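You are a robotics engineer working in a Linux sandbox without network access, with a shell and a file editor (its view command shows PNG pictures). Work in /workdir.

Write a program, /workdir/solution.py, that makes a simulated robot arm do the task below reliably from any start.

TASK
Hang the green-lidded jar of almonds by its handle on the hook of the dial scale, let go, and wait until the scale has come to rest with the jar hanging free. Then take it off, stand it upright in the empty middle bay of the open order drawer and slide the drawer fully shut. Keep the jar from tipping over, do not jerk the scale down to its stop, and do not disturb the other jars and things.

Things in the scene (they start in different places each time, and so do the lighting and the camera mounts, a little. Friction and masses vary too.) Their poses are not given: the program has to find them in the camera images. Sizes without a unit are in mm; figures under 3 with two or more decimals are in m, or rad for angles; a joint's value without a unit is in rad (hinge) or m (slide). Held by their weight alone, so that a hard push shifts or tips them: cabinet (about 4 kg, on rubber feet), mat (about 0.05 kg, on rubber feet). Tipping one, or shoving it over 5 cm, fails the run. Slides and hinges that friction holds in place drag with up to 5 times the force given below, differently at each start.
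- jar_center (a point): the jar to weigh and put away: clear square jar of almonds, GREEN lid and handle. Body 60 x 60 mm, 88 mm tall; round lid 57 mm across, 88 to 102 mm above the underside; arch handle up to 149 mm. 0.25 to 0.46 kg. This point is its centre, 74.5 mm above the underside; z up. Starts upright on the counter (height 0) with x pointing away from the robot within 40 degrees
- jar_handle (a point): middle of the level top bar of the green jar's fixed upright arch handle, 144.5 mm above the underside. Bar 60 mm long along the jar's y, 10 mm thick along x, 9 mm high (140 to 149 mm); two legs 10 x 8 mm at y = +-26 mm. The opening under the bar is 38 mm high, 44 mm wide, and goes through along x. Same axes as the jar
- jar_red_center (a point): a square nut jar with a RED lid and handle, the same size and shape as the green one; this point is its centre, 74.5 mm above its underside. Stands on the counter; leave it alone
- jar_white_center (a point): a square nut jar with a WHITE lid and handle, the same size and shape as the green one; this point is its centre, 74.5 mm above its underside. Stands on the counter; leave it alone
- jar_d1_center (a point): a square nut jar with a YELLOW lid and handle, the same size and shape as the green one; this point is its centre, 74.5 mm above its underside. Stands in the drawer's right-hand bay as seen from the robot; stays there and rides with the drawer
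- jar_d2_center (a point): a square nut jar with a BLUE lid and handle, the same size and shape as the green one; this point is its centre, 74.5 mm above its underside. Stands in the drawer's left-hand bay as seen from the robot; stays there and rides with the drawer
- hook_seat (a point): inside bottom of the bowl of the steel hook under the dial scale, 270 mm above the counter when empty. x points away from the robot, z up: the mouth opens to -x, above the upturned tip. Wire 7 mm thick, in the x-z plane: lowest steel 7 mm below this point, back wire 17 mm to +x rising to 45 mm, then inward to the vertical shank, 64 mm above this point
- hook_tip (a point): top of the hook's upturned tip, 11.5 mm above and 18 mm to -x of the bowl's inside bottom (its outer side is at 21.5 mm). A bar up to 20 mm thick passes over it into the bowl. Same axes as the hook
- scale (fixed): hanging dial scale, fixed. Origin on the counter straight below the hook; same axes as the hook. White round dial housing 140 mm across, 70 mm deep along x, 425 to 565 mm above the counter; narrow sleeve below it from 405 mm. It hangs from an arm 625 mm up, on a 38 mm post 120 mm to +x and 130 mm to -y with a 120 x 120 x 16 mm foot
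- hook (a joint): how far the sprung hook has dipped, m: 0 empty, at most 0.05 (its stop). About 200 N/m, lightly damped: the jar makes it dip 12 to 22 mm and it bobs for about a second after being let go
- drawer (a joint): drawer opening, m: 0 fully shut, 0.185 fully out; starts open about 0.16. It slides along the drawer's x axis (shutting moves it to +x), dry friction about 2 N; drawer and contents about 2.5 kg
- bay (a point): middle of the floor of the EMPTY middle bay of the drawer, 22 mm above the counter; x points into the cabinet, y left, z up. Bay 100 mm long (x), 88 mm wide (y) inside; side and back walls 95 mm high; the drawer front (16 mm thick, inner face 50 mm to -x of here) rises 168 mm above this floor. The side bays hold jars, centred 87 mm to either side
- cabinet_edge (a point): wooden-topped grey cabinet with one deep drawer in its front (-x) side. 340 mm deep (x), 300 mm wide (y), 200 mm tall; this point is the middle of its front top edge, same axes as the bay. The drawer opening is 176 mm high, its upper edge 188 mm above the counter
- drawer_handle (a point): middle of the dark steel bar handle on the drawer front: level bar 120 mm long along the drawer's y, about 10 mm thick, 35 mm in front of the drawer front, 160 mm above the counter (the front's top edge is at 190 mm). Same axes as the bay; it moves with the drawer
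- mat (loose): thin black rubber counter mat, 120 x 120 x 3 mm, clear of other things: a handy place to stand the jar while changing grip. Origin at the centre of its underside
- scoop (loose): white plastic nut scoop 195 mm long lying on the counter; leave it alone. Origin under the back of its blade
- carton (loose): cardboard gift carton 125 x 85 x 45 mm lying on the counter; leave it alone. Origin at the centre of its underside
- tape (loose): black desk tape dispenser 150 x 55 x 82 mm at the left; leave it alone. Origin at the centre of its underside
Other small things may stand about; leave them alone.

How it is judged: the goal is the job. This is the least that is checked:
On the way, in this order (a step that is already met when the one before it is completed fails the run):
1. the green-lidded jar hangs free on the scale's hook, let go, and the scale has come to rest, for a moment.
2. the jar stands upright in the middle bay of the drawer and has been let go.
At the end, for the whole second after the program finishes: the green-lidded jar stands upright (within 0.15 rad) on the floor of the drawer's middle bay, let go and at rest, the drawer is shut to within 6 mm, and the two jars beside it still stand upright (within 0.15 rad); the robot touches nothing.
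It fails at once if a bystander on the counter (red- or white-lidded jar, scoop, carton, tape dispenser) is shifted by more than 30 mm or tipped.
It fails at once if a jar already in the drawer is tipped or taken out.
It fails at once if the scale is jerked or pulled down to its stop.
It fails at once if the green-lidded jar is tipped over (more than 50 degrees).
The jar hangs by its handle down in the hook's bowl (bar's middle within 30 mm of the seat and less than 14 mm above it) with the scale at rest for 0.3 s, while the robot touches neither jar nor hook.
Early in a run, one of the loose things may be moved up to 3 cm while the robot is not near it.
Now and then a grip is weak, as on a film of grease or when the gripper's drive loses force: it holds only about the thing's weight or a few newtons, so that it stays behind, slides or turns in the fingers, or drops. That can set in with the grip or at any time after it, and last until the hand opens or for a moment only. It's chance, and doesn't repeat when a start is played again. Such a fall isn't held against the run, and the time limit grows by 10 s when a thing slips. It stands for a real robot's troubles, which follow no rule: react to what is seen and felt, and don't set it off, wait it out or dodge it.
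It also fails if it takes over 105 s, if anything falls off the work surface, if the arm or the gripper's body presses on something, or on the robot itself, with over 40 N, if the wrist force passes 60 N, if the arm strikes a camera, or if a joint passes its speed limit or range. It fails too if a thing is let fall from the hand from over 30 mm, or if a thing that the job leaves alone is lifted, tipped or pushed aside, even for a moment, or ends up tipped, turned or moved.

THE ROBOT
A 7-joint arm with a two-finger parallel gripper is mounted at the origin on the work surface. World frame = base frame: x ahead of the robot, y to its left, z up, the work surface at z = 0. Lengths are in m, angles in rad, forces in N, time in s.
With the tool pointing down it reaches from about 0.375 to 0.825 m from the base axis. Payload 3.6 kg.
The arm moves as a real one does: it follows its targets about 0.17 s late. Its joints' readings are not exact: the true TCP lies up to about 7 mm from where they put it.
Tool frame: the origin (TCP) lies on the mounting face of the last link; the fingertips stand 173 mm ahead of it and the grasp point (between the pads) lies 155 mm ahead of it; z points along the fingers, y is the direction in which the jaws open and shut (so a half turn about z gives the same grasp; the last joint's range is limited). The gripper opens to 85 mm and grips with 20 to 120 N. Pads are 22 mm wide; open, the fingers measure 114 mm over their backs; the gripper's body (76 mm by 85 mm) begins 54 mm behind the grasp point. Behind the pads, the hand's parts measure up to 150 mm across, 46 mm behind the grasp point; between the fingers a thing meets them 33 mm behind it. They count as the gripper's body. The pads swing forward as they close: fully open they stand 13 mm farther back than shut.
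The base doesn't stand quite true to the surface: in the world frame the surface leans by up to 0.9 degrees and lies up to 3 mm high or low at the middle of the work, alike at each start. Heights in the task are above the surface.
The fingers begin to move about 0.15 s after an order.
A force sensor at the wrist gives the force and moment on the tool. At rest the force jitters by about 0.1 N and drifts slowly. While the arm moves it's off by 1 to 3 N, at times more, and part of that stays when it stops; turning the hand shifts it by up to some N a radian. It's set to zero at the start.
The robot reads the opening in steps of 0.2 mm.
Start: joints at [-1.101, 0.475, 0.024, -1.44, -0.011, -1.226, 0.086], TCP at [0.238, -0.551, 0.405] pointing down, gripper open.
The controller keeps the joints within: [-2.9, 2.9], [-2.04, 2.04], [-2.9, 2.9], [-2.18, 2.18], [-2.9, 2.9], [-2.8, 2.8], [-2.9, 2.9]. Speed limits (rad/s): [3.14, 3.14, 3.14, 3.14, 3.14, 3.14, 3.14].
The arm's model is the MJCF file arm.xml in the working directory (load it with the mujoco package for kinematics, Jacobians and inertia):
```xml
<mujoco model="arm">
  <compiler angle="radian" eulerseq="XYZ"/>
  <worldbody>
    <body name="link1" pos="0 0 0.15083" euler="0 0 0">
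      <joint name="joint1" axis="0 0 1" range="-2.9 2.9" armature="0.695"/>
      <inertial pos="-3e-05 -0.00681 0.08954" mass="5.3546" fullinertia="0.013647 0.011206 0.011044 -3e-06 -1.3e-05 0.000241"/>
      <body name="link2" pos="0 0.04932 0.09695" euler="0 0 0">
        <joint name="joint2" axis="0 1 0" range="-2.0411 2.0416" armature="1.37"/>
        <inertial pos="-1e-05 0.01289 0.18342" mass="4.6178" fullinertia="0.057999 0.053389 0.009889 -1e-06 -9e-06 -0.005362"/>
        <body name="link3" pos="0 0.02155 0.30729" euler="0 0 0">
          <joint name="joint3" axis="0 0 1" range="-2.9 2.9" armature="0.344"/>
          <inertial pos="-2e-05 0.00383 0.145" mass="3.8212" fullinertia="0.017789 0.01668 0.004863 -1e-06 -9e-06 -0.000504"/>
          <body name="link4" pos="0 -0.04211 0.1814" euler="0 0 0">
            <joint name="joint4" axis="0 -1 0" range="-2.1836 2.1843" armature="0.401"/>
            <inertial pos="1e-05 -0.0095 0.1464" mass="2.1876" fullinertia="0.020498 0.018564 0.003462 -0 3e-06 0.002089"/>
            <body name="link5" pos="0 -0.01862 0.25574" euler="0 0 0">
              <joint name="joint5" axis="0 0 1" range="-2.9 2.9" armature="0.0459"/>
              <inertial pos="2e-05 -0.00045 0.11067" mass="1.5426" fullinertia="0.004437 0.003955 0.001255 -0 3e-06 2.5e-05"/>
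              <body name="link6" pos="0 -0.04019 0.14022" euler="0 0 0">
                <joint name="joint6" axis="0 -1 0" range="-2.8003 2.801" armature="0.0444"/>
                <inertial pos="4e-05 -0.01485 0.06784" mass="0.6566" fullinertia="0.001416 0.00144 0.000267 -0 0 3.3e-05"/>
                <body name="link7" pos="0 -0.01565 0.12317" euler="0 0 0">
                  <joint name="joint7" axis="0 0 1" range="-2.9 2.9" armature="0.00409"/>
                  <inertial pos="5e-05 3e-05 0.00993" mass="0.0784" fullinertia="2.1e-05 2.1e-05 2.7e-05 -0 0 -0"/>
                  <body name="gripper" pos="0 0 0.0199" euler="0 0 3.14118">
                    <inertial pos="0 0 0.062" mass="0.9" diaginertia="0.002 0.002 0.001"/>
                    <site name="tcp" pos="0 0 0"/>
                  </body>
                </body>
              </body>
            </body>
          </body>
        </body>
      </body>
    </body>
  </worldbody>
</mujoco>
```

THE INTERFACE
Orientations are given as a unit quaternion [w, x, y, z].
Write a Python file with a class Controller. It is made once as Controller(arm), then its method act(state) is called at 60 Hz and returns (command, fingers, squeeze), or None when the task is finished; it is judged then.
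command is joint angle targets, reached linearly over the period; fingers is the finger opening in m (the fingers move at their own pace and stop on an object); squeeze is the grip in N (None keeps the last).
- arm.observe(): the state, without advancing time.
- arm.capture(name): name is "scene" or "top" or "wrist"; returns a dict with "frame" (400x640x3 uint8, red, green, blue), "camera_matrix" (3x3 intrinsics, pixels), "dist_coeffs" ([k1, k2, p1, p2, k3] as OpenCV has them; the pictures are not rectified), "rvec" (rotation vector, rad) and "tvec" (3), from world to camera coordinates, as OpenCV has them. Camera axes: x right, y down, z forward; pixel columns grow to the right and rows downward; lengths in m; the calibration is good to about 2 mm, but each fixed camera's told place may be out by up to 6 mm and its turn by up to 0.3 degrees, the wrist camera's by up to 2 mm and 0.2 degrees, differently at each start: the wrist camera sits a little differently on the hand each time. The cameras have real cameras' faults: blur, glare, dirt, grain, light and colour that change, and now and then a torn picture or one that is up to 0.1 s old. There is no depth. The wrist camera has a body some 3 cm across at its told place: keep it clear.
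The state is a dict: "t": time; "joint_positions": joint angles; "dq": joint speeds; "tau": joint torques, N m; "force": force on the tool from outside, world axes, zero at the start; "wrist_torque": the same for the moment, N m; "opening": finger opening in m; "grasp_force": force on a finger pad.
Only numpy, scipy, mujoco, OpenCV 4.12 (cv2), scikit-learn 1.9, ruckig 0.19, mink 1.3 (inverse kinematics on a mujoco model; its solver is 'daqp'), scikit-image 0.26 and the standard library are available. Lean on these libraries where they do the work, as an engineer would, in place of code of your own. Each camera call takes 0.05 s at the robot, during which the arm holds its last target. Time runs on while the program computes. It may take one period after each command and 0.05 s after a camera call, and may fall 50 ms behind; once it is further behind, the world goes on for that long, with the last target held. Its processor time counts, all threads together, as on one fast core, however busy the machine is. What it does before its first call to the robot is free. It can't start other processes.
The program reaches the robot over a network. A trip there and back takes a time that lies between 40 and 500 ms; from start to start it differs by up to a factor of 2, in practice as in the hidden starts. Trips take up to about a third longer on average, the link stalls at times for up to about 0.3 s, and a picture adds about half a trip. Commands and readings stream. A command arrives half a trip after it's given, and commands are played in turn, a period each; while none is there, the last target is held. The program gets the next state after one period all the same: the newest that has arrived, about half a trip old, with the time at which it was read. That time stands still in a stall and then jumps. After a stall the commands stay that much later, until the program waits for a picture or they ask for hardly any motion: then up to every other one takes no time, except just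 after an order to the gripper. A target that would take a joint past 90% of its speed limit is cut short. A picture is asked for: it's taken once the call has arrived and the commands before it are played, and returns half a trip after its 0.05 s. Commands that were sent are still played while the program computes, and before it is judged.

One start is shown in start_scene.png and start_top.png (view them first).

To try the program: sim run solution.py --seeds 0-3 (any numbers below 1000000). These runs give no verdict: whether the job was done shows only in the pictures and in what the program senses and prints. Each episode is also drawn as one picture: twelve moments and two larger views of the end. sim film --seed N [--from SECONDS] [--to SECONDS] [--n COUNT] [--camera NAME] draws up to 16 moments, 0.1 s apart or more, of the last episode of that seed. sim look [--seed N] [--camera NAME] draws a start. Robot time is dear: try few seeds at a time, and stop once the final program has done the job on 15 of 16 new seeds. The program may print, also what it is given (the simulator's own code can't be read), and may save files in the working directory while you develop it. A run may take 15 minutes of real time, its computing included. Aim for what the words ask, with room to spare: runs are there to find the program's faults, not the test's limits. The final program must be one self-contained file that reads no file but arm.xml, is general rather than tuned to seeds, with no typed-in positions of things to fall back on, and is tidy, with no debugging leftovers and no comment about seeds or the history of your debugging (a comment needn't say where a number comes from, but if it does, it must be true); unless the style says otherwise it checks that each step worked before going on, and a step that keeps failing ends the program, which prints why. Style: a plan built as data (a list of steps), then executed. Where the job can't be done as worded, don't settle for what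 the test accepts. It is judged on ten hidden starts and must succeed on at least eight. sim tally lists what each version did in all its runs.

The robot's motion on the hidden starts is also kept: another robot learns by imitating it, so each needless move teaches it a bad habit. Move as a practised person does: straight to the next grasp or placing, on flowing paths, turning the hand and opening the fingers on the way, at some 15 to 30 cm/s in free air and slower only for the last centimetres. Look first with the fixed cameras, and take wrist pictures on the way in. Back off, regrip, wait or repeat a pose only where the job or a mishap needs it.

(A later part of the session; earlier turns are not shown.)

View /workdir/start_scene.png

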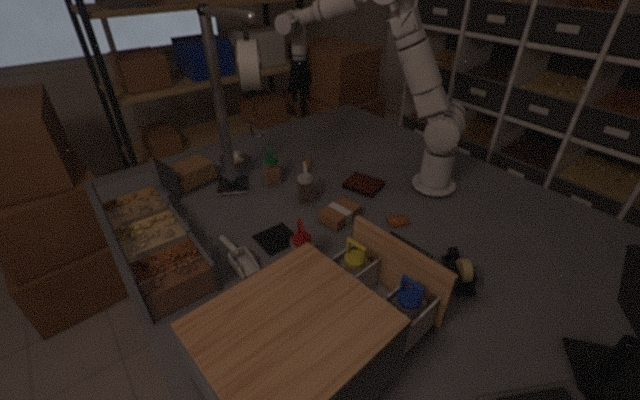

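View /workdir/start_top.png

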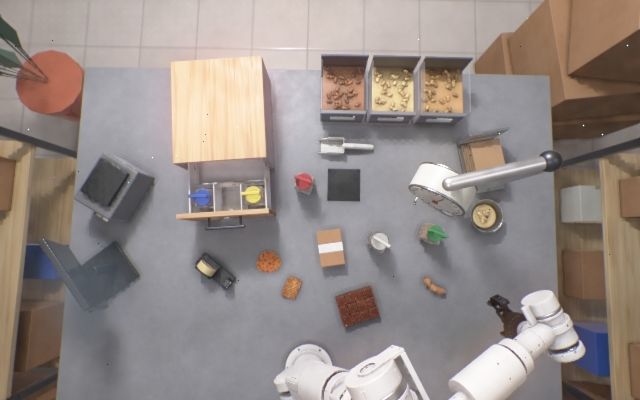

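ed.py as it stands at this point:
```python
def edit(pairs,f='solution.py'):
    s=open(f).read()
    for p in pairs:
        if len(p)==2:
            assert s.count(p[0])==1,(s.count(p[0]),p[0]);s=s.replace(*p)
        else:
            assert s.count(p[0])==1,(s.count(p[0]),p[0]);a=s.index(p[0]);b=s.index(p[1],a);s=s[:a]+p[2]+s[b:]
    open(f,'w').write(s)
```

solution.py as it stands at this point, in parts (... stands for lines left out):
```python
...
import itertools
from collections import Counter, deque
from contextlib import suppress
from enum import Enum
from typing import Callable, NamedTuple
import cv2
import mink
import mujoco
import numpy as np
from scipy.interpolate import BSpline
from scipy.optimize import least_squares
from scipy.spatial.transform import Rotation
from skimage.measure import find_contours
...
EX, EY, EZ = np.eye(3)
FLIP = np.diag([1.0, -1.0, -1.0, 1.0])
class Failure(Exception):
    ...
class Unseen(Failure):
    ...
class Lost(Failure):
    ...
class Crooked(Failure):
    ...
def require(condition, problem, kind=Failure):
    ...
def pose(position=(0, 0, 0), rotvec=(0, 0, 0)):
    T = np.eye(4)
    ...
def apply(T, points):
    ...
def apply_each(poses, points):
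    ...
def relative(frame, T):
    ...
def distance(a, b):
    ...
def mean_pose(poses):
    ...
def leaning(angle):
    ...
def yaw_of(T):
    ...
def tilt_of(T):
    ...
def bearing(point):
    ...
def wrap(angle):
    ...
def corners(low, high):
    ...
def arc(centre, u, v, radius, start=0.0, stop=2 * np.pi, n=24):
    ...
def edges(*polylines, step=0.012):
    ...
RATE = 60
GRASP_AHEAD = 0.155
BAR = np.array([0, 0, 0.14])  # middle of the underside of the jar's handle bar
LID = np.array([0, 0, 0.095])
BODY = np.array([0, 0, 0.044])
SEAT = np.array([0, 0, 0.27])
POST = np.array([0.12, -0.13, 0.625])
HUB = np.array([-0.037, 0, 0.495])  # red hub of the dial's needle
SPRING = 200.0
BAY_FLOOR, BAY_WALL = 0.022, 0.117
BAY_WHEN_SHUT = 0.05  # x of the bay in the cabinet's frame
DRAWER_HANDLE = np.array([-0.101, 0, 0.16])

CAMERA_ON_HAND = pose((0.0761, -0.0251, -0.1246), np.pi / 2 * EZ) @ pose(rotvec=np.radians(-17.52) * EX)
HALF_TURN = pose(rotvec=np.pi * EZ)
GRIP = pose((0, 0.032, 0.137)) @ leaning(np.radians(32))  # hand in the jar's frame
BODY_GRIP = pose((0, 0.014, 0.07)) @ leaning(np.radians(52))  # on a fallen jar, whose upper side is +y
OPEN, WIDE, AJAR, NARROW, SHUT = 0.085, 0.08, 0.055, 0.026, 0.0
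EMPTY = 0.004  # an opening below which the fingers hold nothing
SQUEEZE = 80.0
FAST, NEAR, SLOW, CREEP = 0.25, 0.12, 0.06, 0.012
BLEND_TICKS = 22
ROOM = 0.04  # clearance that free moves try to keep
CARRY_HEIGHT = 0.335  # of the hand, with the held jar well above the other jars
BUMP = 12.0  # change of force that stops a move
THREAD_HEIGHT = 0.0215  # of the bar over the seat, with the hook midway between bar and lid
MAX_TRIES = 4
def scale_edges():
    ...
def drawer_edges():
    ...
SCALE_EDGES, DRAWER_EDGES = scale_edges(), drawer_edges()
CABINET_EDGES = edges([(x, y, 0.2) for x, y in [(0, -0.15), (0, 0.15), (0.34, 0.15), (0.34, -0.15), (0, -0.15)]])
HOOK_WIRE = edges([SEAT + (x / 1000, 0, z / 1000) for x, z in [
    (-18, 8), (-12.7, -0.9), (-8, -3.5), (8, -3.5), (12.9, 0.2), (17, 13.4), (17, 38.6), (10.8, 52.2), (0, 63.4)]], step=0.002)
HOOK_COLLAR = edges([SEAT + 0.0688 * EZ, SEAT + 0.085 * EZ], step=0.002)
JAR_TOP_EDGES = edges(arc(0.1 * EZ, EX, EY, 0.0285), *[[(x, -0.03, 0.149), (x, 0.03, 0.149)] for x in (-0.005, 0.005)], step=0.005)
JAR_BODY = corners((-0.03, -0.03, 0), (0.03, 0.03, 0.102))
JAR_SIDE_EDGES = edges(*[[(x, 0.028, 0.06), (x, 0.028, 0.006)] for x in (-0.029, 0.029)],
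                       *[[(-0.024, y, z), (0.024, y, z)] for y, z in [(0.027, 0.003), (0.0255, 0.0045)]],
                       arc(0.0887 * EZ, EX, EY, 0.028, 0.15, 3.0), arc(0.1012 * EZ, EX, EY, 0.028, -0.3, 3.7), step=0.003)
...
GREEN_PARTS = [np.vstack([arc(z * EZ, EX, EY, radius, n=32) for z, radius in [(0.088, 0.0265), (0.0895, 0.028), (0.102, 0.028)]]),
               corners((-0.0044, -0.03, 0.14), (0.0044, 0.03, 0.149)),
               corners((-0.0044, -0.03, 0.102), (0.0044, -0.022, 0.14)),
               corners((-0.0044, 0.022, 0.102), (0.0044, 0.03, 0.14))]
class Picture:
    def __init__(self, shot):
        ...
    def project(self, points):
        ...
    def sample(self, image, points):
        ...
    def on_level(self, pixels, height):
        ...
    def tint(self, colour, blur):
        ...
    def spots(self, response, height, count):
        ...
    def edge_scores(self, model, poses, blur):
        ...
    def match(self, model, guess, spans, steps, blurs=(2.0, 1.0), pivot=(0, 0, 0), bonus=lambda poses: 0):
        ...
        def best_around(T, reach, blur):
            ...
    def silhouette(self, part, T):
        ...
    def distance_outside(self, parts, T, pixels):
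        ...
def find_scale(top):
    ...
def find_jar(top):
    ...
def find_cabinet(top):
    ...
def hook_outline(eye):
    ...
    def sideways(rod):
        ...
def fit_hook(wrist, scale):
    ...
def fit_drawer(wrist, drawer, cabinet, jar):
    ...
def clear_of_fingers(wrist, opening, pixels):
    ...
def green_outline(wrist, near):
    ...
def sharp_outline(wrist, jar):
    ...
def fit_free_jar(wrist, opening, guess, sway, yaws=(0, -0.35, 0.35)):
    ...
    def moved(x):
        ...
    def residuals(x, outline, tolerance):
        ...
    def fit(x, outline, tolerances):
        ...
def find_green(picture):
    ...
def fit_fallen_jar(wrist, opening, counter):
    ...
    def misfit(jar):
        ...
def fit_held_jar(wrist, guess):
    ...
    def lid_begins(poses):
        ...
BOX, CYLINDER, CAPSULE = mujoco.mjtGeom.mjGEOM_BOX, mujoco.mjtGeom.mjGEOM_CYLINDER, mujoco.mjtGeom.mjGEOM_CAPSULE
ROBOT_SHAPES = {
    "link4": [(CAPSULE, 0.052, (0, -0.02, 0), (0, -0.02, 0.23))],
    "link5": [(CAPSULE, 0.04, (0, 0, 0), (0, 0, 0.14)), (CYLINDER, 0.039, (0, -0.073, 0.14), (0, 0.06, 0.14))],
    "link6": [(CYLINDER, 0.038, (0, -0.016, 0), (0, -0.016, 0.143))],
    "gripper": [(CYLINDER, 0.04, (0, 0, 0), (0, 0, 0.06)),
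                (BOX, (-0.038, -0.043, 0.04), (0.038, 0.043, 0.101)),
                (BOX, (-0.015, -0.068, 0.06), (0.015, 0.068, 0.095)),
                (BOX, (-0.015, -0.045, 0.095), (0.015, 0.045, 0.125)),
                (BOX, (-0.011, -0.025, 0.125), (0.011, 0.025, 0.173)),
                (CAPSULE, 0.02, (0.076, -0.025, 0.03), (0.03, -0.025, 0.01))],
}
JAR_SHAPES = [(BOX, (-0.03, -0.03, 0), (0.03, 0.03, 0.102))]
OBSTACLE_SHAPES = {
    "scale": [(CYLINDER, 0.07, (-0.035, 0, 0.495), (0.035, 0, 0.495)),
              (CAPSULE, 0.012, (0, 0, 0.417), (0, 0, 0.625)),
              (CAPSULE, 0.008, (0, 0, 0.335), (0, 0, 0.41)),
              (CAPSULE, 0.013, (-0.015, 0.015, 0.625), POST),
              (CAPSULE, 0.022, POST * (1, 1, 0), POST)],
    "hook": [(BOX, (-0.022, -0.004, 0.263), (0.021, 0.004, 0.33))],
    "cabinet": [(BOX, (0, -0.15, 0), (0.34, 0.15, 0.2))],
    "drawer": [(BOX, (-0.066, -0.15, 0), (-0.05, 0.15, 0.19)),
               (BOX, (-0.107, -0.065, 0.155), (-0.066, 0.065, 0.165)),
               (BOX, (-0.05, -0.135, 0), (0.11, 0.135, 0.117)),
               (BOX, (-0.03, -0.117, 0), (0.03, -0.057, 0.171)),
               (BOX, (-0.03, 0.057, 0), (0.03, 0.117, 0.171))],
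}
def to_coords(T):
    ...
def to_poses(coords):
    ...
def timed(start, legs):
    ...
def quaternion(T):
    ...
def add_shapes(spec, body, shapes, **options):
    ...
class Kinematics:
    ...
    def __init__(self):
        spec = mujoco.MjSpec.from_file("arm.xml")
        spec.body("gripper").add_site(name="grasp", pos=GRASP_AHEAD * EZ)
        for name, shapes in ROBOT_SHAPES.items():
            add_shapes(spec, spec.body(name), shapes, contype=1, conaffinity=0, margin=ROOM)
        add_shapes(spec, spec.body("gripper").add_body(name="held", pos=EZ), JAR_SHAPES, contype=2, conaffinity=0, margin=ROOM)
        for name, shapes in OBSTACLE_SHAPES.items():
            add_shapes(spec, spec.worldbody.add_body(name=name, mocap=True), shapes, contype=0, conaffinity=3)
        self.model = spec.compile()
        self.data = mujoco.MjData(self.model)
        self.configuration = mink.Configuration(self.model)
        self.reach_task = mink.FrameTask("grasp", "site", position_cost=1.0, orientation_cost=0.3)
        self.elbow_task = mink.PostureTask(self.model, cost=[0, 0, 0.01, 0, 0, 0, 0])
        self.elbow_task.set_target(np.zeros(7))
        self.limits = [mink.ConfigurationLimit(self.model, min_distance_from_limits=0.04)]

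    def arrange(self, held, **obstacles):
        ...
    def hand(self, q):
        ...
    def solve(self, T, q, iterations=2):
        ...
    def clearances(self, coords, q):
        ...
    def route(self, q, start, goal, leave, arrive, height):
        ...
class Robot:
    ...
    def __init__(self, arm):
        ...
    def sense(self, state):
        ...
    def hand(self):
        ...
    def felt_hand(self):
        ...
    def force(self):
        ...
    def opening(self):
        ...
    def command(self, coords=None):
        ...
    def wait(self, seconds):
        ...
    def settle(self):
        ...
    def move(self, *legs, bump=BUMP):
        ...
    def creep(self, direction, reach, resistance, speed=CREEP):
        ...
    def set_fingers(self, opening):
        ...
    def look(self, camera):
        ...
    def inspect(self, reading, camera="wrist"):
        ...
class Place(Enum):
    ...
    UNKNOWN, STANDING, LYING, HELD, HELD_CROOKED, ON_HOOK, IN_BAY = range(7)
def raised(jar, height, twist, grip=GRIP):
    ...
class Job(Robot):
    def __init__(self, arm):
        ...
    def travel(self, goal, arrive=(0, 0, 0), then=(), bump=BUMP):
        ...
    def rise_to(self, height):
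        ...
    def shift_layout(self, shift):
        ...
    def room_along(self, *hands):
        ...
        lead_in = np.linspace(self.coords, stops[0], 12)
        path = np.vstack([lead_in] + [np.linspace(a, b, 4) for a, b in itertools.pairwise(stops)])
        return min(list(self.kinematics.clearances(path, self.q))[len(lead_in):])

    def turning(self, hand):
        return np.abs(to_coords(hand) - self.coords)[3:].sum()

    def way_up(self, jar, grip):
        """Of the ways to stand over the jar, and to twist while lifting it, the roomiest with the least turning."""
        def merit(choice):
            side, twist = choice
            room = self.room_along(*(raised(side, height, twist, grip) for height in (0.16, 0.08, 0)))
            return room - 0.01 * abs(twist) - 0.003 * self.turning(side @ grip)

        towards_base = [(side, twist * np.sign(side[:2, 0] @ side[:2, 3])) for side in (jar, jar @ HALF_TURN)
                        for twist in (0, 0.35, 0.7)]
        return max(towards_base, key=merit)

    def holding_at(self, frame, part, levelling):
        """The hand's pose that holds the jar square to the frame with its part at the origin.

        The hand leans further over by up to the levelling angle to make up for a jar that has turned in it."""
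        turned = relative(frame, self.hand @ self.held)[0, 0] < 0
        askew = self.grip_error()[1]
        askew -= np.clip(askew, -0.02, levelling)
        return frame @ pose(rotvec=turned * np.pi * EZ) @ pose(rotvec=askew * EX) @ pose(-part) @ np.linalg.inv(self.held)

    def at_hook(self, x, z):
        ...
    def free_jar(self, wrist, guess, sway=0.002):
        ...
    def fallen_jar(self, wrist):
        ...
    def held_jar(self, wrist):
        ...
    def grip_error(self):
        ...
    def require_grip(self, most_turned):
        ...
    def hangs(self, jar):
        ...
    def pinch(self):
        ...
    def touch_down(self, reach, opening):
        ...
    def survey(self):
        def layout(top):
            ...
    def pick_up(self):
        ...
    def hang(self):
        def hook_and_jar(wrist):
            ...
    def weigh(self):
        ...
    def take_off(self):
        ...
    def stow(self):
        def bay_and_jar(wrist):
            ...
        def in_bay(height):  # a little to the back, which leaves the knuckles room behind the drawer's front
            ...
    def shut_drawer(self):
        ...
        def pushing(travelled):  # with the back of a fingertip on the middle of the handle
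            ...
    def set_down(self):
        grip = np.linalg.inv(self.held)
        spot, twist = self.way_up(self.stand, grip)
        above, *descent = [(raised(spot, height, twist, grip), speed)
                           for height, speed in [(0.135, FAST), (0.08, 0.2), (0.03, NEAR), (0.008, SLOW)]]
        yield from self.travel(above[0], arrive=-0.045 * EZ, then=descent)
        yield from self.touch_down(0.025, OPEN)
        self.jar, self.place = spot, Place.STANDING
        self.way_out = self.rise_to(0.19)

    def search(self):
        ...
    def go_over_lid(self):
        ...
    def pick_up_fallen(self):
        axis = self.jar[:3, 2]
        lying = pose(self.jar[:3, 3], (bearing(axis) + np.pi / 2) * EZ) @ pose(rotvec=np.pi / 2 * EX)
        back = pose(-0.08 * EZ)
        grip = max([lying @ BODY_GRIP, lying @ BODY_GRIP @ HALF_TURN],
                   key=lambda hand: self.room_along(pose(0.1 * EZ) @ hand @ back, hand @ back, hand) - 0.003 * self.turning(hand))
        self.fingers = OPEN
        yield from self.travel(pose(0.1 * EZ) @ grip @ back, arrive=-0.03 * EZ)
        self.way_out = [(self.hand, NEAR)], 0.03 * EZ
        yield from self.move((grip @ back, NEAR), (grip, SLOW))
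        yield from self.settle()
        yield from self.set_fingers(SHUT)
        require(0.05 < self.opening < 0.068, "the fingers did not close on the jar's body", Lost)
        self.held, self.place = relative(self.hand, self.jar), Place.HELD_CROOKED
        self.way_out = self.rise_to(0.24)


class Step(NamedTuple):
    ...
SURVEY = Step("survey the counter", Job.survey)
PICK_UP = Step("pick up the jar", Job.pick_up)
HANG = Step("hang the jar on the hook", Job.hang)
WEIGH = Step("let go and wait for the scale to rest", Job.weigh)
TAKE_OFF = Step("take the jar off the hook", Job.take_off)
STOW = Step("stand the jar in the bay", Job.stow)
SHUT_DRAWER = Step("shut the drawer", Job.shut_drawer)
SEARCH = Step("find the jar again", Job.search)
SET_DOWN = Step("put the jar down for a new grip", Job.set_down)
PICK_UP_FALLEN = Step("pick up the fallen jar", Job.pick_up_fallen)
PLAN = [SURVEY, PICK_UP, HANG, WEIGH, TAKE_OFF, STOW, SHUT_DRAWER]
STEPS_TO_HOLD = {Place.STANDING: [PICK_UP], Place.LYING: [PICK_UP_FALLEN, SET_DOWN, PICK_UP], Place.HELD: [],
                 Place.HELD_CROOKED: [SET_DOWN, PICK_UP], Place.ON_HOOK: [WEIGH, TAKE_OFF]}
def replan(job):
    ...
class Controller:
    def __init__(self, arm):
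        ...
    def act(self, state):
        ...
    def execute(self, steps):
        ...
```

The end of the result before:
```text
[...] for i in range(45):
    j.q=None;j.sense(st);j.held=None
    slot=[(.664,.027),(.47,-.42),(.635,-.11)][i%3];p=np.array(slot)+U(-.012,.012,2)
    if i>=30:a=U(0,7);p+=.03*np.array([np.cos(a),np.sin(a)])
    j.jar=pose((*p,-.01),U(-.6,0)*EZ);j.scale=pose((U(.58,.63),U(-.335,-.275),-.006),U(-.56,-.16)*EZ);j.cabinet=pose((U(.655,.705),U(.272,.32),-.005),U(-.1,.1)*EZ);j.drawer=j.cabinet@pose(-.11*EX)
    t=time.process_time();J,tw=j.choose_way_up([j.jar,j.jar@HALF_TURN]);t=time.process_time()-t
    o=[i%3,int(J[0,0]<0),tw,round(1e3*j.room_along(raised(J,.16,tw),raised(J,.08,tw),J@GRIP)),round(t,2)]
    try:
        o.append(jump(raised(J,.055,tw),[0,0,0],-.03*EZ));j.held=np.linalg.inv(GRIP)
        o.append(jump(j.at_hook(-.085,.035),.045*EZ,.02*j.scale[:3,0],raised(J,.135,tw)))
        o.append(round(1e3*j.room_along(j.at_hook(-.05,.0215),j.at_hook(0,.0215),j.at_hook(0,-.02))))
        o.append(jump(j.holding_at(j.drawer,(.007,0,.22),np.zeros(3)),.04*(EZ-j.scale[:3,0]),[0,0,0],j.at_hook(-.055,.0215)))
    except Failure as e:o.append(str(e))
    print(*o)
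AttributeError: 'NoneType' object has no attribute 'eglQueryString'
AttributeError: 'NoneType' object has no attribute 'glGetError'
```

```bash
cd /workdir && cat > mock.py <<'E'
from solution import *
import pickle,sys,time
np.set_printoptions(precision=1,suppress=True,linewidth=200)
pics=pickle.load(open('data/r_217566966.pkl','rb'))['pics'];TOP,WR=pics[0],pics[1];st0=TOP['st']
class Arm:
    def __init__(s):s.k=Kinematics();s.q=np.array(st0['joint_positions']);s.op=.0;s.rel=None;s.force=np.zeros(3);s.n=0
    def capture(s,name):
        p=dict(TOP if name=='top' else WR)
        if name=='wrist':
            W=np.linalg.inv(s.k.hand(s.q)@CAMERA_ON_HAND);p['rvec']=cv2.Rodrigues(W[:3,:3])[0].ravel();p['tvec']=W[:3,3]
        P=Picture(p);im=np.full((1600,2560,3),130,np.uint8)
        parts=[(corners((-.03,-.03,0),(.03,.03,.085)),(150,110,90))]+[(g,(50,150,60)) for g in GREEN_PARTS]
        for g,c in sorted(parts,key=lambda a:-np.linalg.norm(apply(s.jar,a[0]).mean(0)-P.eye)):
            if apply(P.from_world@s.jar,g)[:,2].min()>.03:cv2.fillConvexPoly(im,np.rint((P.silhouette(g,s.jar)+.5)*4-.5).astype(np.int32),c)
        p['frame']=np.clip(cv2.resize(im,(640,400),interpolation=cv2.INTER_AREA)+rng.normal(0,2,(400,640,3)),0,255).astype(np.uint8);s.n+=1;return p
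    def step(s,c):
        q,f,_=c;s.vmax=max(s.vmax,np.abs(q-s.q).max()*60);s.q=q.copy();H=s.k.hand(s.q);s.op+=np.clip(f-s.op,-.002,.002)
        l=relative(s.jar,H)[:3,3];w=.06 if l[2]<.09 else .009
        if s.rel is None and f==0 and s.op<w and np.abs(l[:2]).max()<.04 and 0<l[2]<.15:s.rel=relative(H,s.jar);s.grips.append(l*1e3)
        if s.rel is not None:
            if f>w:s.rel=None;s.rel_tilt=tilt_of(s.jar)
            else:s.op=w;s.jar=H@s.rel
        s.force=EZ*max(0,-apply(s.jar,JAR_BODY)[:,2].min()-.001)*3000*(s.rel is not None)
    def state(s):return dict(joint_positions=s.q,dq=np.zeros(7),force=s.force,opening=s.op,grasp_force=80.*(s.rel is not None))
for i in range(int(sys.argv[1]),int(sys.argv[2])):
    rng=np.random.default_rng(i);U=rng.uniform;a=Arm();a.grips=[];a.vmax=0;C=Controller(a);j=C.job;j.sense(a.state())
    j.scale=pose((U(.58,.63),U(-.335,-.275),0),U(-.56,-.16)*EZ);j.cabinet=pose((.68,.3,0));j.drawer=j.cabinet@pose(-.11*EX)
    j.jar=j.stand=pose((*[(.664,.027),(.47,-.42),(.635,-.11)][i%3],0),U(-.5,0)*EZ);j.picked=True
    p=np.array([U(.47,.6),U(-.33,0),.03]);a.jar=pose(p,U(0,7)*EZ)@pose(rotvec=np.pi/2*EX)@pose(-BODY,rng.integers(4)*np.pi/2*EZ)
    H=pose((p[0]-.03+U(-.03,.03),p[1]+U(-.08,.08),.185),(-.4+np.pi*(i%3!=2))*EZ)@GRIP
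    for c in np.linspace(j.coords,to_coords(H),60):a.q=j.command(c)[0].copy()
    j.place=Place.UNKNOWN;C.commands=C.execute([SEARCH]);n=0;t=time.process_time()
    while n<6000:
        c=C.act(a.state())
        if c is None or j.place is Place.HELD:break
        a.step(c);n+=1
    print(i,j.place.name,'%.1fs'%(n/60),'cpu %.1f'%(time.process_time()-t),'pics',a.n,'vmax %.1f'%a.vmax,*a.grips,'tilt %.3f'%getattr(a,'rel_tilt',9),flush=True)
E
for k in 0 1 2 3; do python mock.py $((k*6)) $((k*6+6)) > /tmp/m$k 2>&1 & done; wait; cat /tmp/m?
```

```text
Could not hang the jar on the hook: there is no clear way for the arm.
Could not hang the jar on the hook: there is no clear way for the arm.
Could not hang the jar on the hook: there is no clear way for the arm.
Could not hang the jar on the hook: there is no clear way for the arm.
Giving up after 4 tries.
0 HELD 16.9s cpu 1.6 pics 5 vmax 5.7 [-13.3  -0.6  70.4] [ -0.1  32.3 137.1] tilt 0.004
Could not put the jar down for a new grip: there is no clear way for the arm.
Could not put the jar down for a new grip: there is no clear way for the arm.
Could not put the jar down for a new grip: there is no clear way for the arm.
Could not put the jar down for a new grip: there is no clear way for the arm.
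Giving up after 4 tries.
1 HELD_CROOKED 5.3s cpu 1.2 pics 3 vmax 0.7 [14.4 -0.1 70.3] tilt 9.000
Could not put the jar down for a new grip: there is no clear way for the arm.
Could not put the jar down for a new grip: there is no clear way for the arm.
Could not put the jar down for a new grip: there is no clear way for the arm.
Could not put the jar down for a new grip: there is no clear way for the arm.
Giving up after 4 tries.
2 HELD_CROOKED 6.1s cpu 1.4 pics 3 vmax 1.3 [-14.8   0.5  70. ] tilt 9.000
Could not pick up the fallen jar: the fingers did not close on the jar's body.
Could not put the jar down for a new grip: there is no clear way for the arm.
Could not put the jar down for a new grip: there is no clear way for the arm.
Could not put the jar down for a new grip: there is no clear way for the arm.
Could not put the jar down for a new grip: there is no clear way for the arm.
Giving up after 4 tries.
3 HELD_CROOKED 12.7s cpu 1.7 pics 2 vmax 4.1 [14.1  0.5 70. ] tilt 9.000
4 HELD 16.0s cpu 1.4 pics 5 vmax 1.8 [ -0.3 -15.   70.7] [  0.1  32.3 137.3] tilt 0.000
Could not put the jar down for a new grip: there is no clear way for the arm.
Could not put the jar down for a new grip: there is no clear way for the arm.
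Could not put the jar down for a new grip: there is no clear way for the arm.
Could not put the jar down for a new grip: there is no clear way for the arm.
Giving up after 4 tries.
5 HELD_CROOKED 5.4s cpu 1.2 pics 3 vmax 0.7 [-0.  15.3 71. ] tilt 9.000
Could not put the jar down for a new grip: there is no clear way for the arm.
Could not put the jar down for a new grip: there is no clear way for the arm.
Could not put the jar down for a new grip: there is no clear way for the arm.
Could not put the jar down for a new grip: there is no clear way for the arm.
Giving up after 4 tries.
6 HELD_CROOKED 5.6s cpu 1.0 pics 1 vmax 1.6 [-14.6   0.1  70. ] tilt 9.000
Could not pick up the fallen jar: there is no clear way for the arm.
Could not pick up the fallen jar: there is no clear way for the arm.
Could not pick up the fallen jar: there is no clear way for the arm.
Could not pick up the fallen jar: there is no clear way for the arm.
Giving up after 4 tries.
7 LYING 1.9s cpu 1.0 pics 3 vmax 0.4 tilt 9.000
Could not put the jar down for a new grip: there is no clear way for the arm.
Could not put the jar down for a new grip: there is no clear way for the arm.
Could not put the jar down for a new grip: there is no clear way for the arm.
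Could not put the jar down for a new grip: there is no clear way for the arm.
Giving up after 4 tries.
8 HELD_CROOKED 5.5s cpu 1.2 pics 3 vmax 0.9 [14.5  0.1 70.3] tilt 9.000
9 HELD 17.7s cpu 1.4 pics 5 vmax 3.3 [  0.1 -14.9  70.6] [ -0.  -32.3 137.2] tilt 0.001
Could not put the jar down for a new grip: there is no clear way for the arm.
Could not put the jar down for a new grip: there is no clear way for the arm.
Could not put the jar down for a new grip: there is no clear way for the arm.
Could not put the jar down for a new grip: there is no clear way for the arm.
Giving up after 4 tries.
10 HELD_CROOKED 6.0s cpu 1.2 pics 3 vmax 1.3 [14.3 -0.2 70.1] tilt 9.000
Could not pick up the fallen jar: there is no clear way for the arm.
Could not pick up the fallen jar: there is no clear way for the arm.
Could not pick up the fallen jar: there is no clear way for the arm.
Could not pick up the fallen jar: there is no clear way for the arm.
Giving up after 4 tries.
11 LYING 0.9s cpu 1.0 pics 1 vmax 0.0 tilt 9.000
Could not put the jar down for a new grip: there is no clear way for the arm.
Could not put the jar down for a new grip: there is no clear way for the arm.
Could not put the jar down for a new grip: there is no clear way for the arm.
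Could not put the jar down for a new grip: there is no clear way for the arm.
Giving up after 4 tries.
12 HELD_CROOKED 6.3s cpu 1.4 pics 3 vmax 1.4 [ -0.6 -14.7  70.1] tilt 9.000
Could not pick up the fallen jar: there is no clear way for the arm.
Could not pick up the fallen jar: there is no clear way for the arm.
Could not pick up the fallen jar: there is no clear way for the arm.
Could not pick up the fallen jar: there is no clear way for the arm.
Giving up after 4 tries.
13 LYING 2.0s cpu 1.2 pics 3 vmax 0.5 tilt 9.000
14 HELD 14.3s cpu 1.3 pics 3 vmax 1.6 [ 1.8  9.3 73.1] [  0.   32.3 137.3] tilt 0.002
Could not hang the jar on the hook: there is no clear way for the arm.
Could not hang the jar on the hook: there is no clear way for the arm.
Could not hang the jar on the hook: there is no clear way for the arm.
Could not hang the jar on the hook: there is no clear way for the arm.
Giving up after 4 tries.
15 HELD 20.6s cpu 1.6 pics 5 vmax 6.1 [14.4 -0.2 70.1] [  0.  -32.5 137.6] tilt 0.001
16 HELD 16.1s cpu 1.5 pics 5 vmax 1.9 [-0.1 14.8 70.6] [  0.  -32.5 137.5] tilt 0.000
Could not pick up the jar: there is no clear way for the arm.
Could not pick up the jar: there is no clear way for the arm.
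Could not pick up the jar: there is no clear way for the arm.
Could not pick up the jar: there is no clear way for the arm.
Giving up after 4 tries.
17 STANDING 11.8s cpu 1.1 pics 3 vmax 1.2 [  0.2 -15.1  70.8] tilt 0.001
Could not put the jar down for a new grip: there is no clear way for the arm.
Could not put the jar down for a new grip: there is no clear way for the arm.
Could not put the jar down for a new grip: there is no clear way for the arm.
Could not put the jar down for a new grip: there is no clear way for the arm.
Giving up after 4 tries.
18 HELD_CROOKED 5.7s cpu 0.9 pics 1 vmax 5.2 [ -0.8 -14.8  69.9] tilt 9.000
Could not put the jar down for a new grip: there is no clear way for the arm.
Could not put the jar down for a new grip: there is no clear way for the arm.
Could not put the jar down for a new grip: there is no clear way for the arm.
Could not put the jar down for a new grip: there is no clear way for the arm.
Giving up after 4 tries.
19 HELD_CROOKED 5.7s cpu 1.1 pics 3 vmax 0.9 [14.9 -0.4 70.5] tilt 9.000
Could not pick up the fallen jar: there is no clear way for the arm.
Could not pick up the fallen jar: there is no clear way for the arm.
Could not pick up the fallen jar: there is no clear way for the arm.
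Could not pick up the fallen jar: there is no clear way for the arm.
Giving up after 4 tries.
20 LYING 0.9s cpu 1.0 pics 1 vmax 0.0 tilt 9.000
Could not pick up the fallen jar: the fingers did not close on the jar's body.
Could not hang the jar on the hook: there is no clear way for the arm.
Could not hang the jar on the hook: there is no clear way for the arm.
Could not hang the jar on the hook: there is no clear way for the arm.
Could not hang the jar on the hook: there is no clear way for the arm.
Giving up after 4 tries.
21 HELD 22.7s cpu 1.9 pics 4 vmax 5.1 [-14.   -0.1  70. ] [ -0.2  32.4 137.6] tilt 0.002
22 HELD 17.0s cpu 1.4 pics 5 vmax 5.3 [14.6  0.  70.4] [ -0.   32.6 137.7] tilt 0.001
Could not pick up the jar: there is no clear way for the arm.
Could not pick up the jar: there is no clear way for the arm.
Could not pick up the jar: there is no clear way for the arm.
Could not pick up the jar: there is no clear way for the arm.
Giving up after 4 tries.
23 STANDING 12.0s cpu 1.2 pics 3 vmax 2.6 [ 0.3 14.4 70. ] tilt 0.001
```

```bash
cd /workdir && python - <<'E'
from ed import edit
edit([
('''        spec.body("gripper").add_site(''','''        spec.joint("joint6").range[1] = -0.2  # keeps the wrist from straightening, where it would have to whirl
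        spec.body("gripper").add_site('''),
('    def way_up(self, jar, grip):','    def holding_at','''    def way_up(self, jar, grip, ways=2):
        """Of the ways round to stand over the jar, and to twist while lifting it, the roomiest with the least turning."""
        def merit(choice):
            side, twist = choice
            room = self.room_along(*(raised(side, height, twist, grip) for height in (0.16, 0.08, 0)))
            return room - 0.01 * abs(twist) - 0.003 * self.turning(side @ grip) - 0.02 * abs(relative(jar, side)[1, 0])

        sides = [jar @ pose(rotvec=2 * np.pi * way / ways * EZ) for way in range(ways)]
        towards_base = [(side, twist * np.sign(side[:2, 0] @ side[:2, 3])) for side in sides for twist in (0, 0.35, 0.7)]
        return max(towards_base, key=merit)

'''),
('self.way_up(self.stand, grip)','self.way_up(self.stand, grip, 8)'),
('''        grip = max([lying @ BODY_GRIP, lying @ BODY_GRIP @ HALF_TURN],
''','''        grip = max([lying @ grip @ turn for grip in BODY_GRIPS for turn in (pose(), HALF_TURN)],
'''),
('BODY_GRIP = pose((0, 0.014, 0.07)) @ leaning(np.radians(52))','BODY_GRIPS = [pose((0, 0.014, 0.07)) @ leaning(np.radians(angle)) for angle in (50, 62)]'),
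])
E
for k in 0 1 2 3; do python mock.py $((k*6)) $((k*6+6)) > /tmp/m$k 2>&1 & done; wait; cat /tmp/m? | uniq | grep -v Giving
```

```text
Could not put the jar down for a new grip: there is no clear way for the arm.
0 HELD_CROOKED 7.3s cpu 1.7 pics 3 vmax 1.4 [-21.  -10.6  59.3] tilt 9.000
1 HELD 16.6s cpu 1.4 pics 5 vmax 4.8 [14.4 -0.1 70.3] [  0.   32.3 137.2] tilt 0.000
Could not put the jar down for a new grip: there is no clear way for the arm.
2 HELD_CROOKED 6.1s cpu 1.7 pics 3 vmax 1.3 [-14.8   0.5  70. ] tilt 9.000
Could not pick up the fallen jar: the fingers did not close on the jar's body.
3 HELD 22.9s cpu 1.9 pics 4 vmax 2.2 [14.2  0.3 69.9] [ -0.  -32.2 137.2] tilt 0.001
4 HELD 16.1s cpu 1.5 pics 5 vmax 1.9 [ -0.3 -15.   70.7] [ -0.   32.4 137.5] tilt 0.000
Could not pick up the jar: there is no clear way for the arm.
5 STANDING 11.9s cpu 1.3 pics 3 vmax 2.0 [-0.  15.3 71. ] tilt 0.001
Could not put the jar down for a new grip: there is no clear way for the arm.
6 HELD_CROOKED 5.6s cpu 1.5 pics 1 vmax 1.6 [-14.6   0.1  70. ] tilt 9.000
Could not put the jar down for a new grip: there is no clear way for the arm.
7 HELD_CROOKED 5.8s cpu 1.5 pics 3 vmax 0.7 [14.4 -0.  70.2] tilt 9.000
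Could not put the jar down for a new grip: there is no clear way for the arm.
8 HELD_CROOKED 5.6s cpu 1.5 pics 3 vmax 0.9 [14.5  0.1 70.3] tilt 9.000
Could not put the jar down for a new grip: there is no clear way for the arm.
9 HELD_CROOKED 5.5s cpu 1.5 pics 3 vmax 0.4 [  0.1 -14.9  70.6] tilt 9.000
Could not put the jar down for a new grip: there is no clear way for the arm.
10 HELD_CROOKED 6.0s cpu 1.5 pics 3 vmax 1.6 [14.3 -0.2 70.1] tilt 9.000
Could not pick up the fallen jar: the fingers did not close on the jar's body.
Could not pick up the fallen jar: there is no clear way for the arm.
11 LYING 8.2s cpu 1.7 pics 4 vmax 2.1 tilt 9.000
Could not put the jar down for a new grip: there is no clear way for the arm.
12 HELD_CROOKED 6.4s cpu 1.6 pics 3 vmax 1.9 [ -0.6 -14.7  70.1] tilt 9.000
Could not put the jar down for a new grip: there is no clear way for the arm.
13 HELD_CROOKED 6.7s cpu 1.7 pics 3 vmax 4.0 [-14.8   0.   69.2] tilt 9.000
14 HELD 15.8s cpu 1.4 pics 3 vmax 2.0 [ 1.8  9.3 73.1] [  0.   32.3 137.3] tilt 0.002
Could not put the jar down for a new grip: there is no clear way for the arm.
15 HELD_CROOKED 5.9s cpu 1.6 pics 3 vmax 1.4 [14.4 -0.2 70.1] tilt 9.000
16 HELD 16.1s cpu 1.6 pics 5 vmax 1.8 [-0.1 14.8 70.6] [  0.  -32.5 137.5] tilt 0.000
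17 HELD 15.8s cpu 1.4 pics 5 vmax 3.9 [  0.2 -15.1  70.8] [ -0.   32.4 137.4] tilt 0.001
Could not put the jar down for a new grip: there is no clear way for the arm.
18 HELD_CROOKED 5.7s cpu 1.4 pics 1 vmax 5.0 [ -0.8 -14.8  69.9] tilt 9.000
Could not put the jar down for a new grip: there is no clear way for the arm.
19 HELD_CROOKED 5.7s cpu 1.4 pics 3 vmax 1.2 [14.9 -0.4 70.5] tilt 9.000
Could not pick up the fallen jar: there is no clear way for the arm.
20 LYING 0.9s cpu 1.0 pics 1 vmax 0.0 tilt 9.000
Could not pick up the fallen jar: the fingers did not close on the jar's body.
Could not put the jar down for a new grip: there is no clear way for the arm.
21 HELD_CROOKED 12.5s cpu 2.0 pics 2 vmax 2.3 [-14.   -0.1  70. ] tilt 9.000
Could not put the jar down for a new grip: there is no clear way for the arm.
22 HELD_CROOKED 5.5s cpu 1.5 pics 3 vmax 0.4 [14.6  0.  70.4] tilt 9.000
Could not pick up the jar: there is no clear way for the arm.
23 STANDING 12.4s cpu 1.3 pics 3 vmax 3.8 [ 0.3 14.4 70. ] tilt 0.001
```

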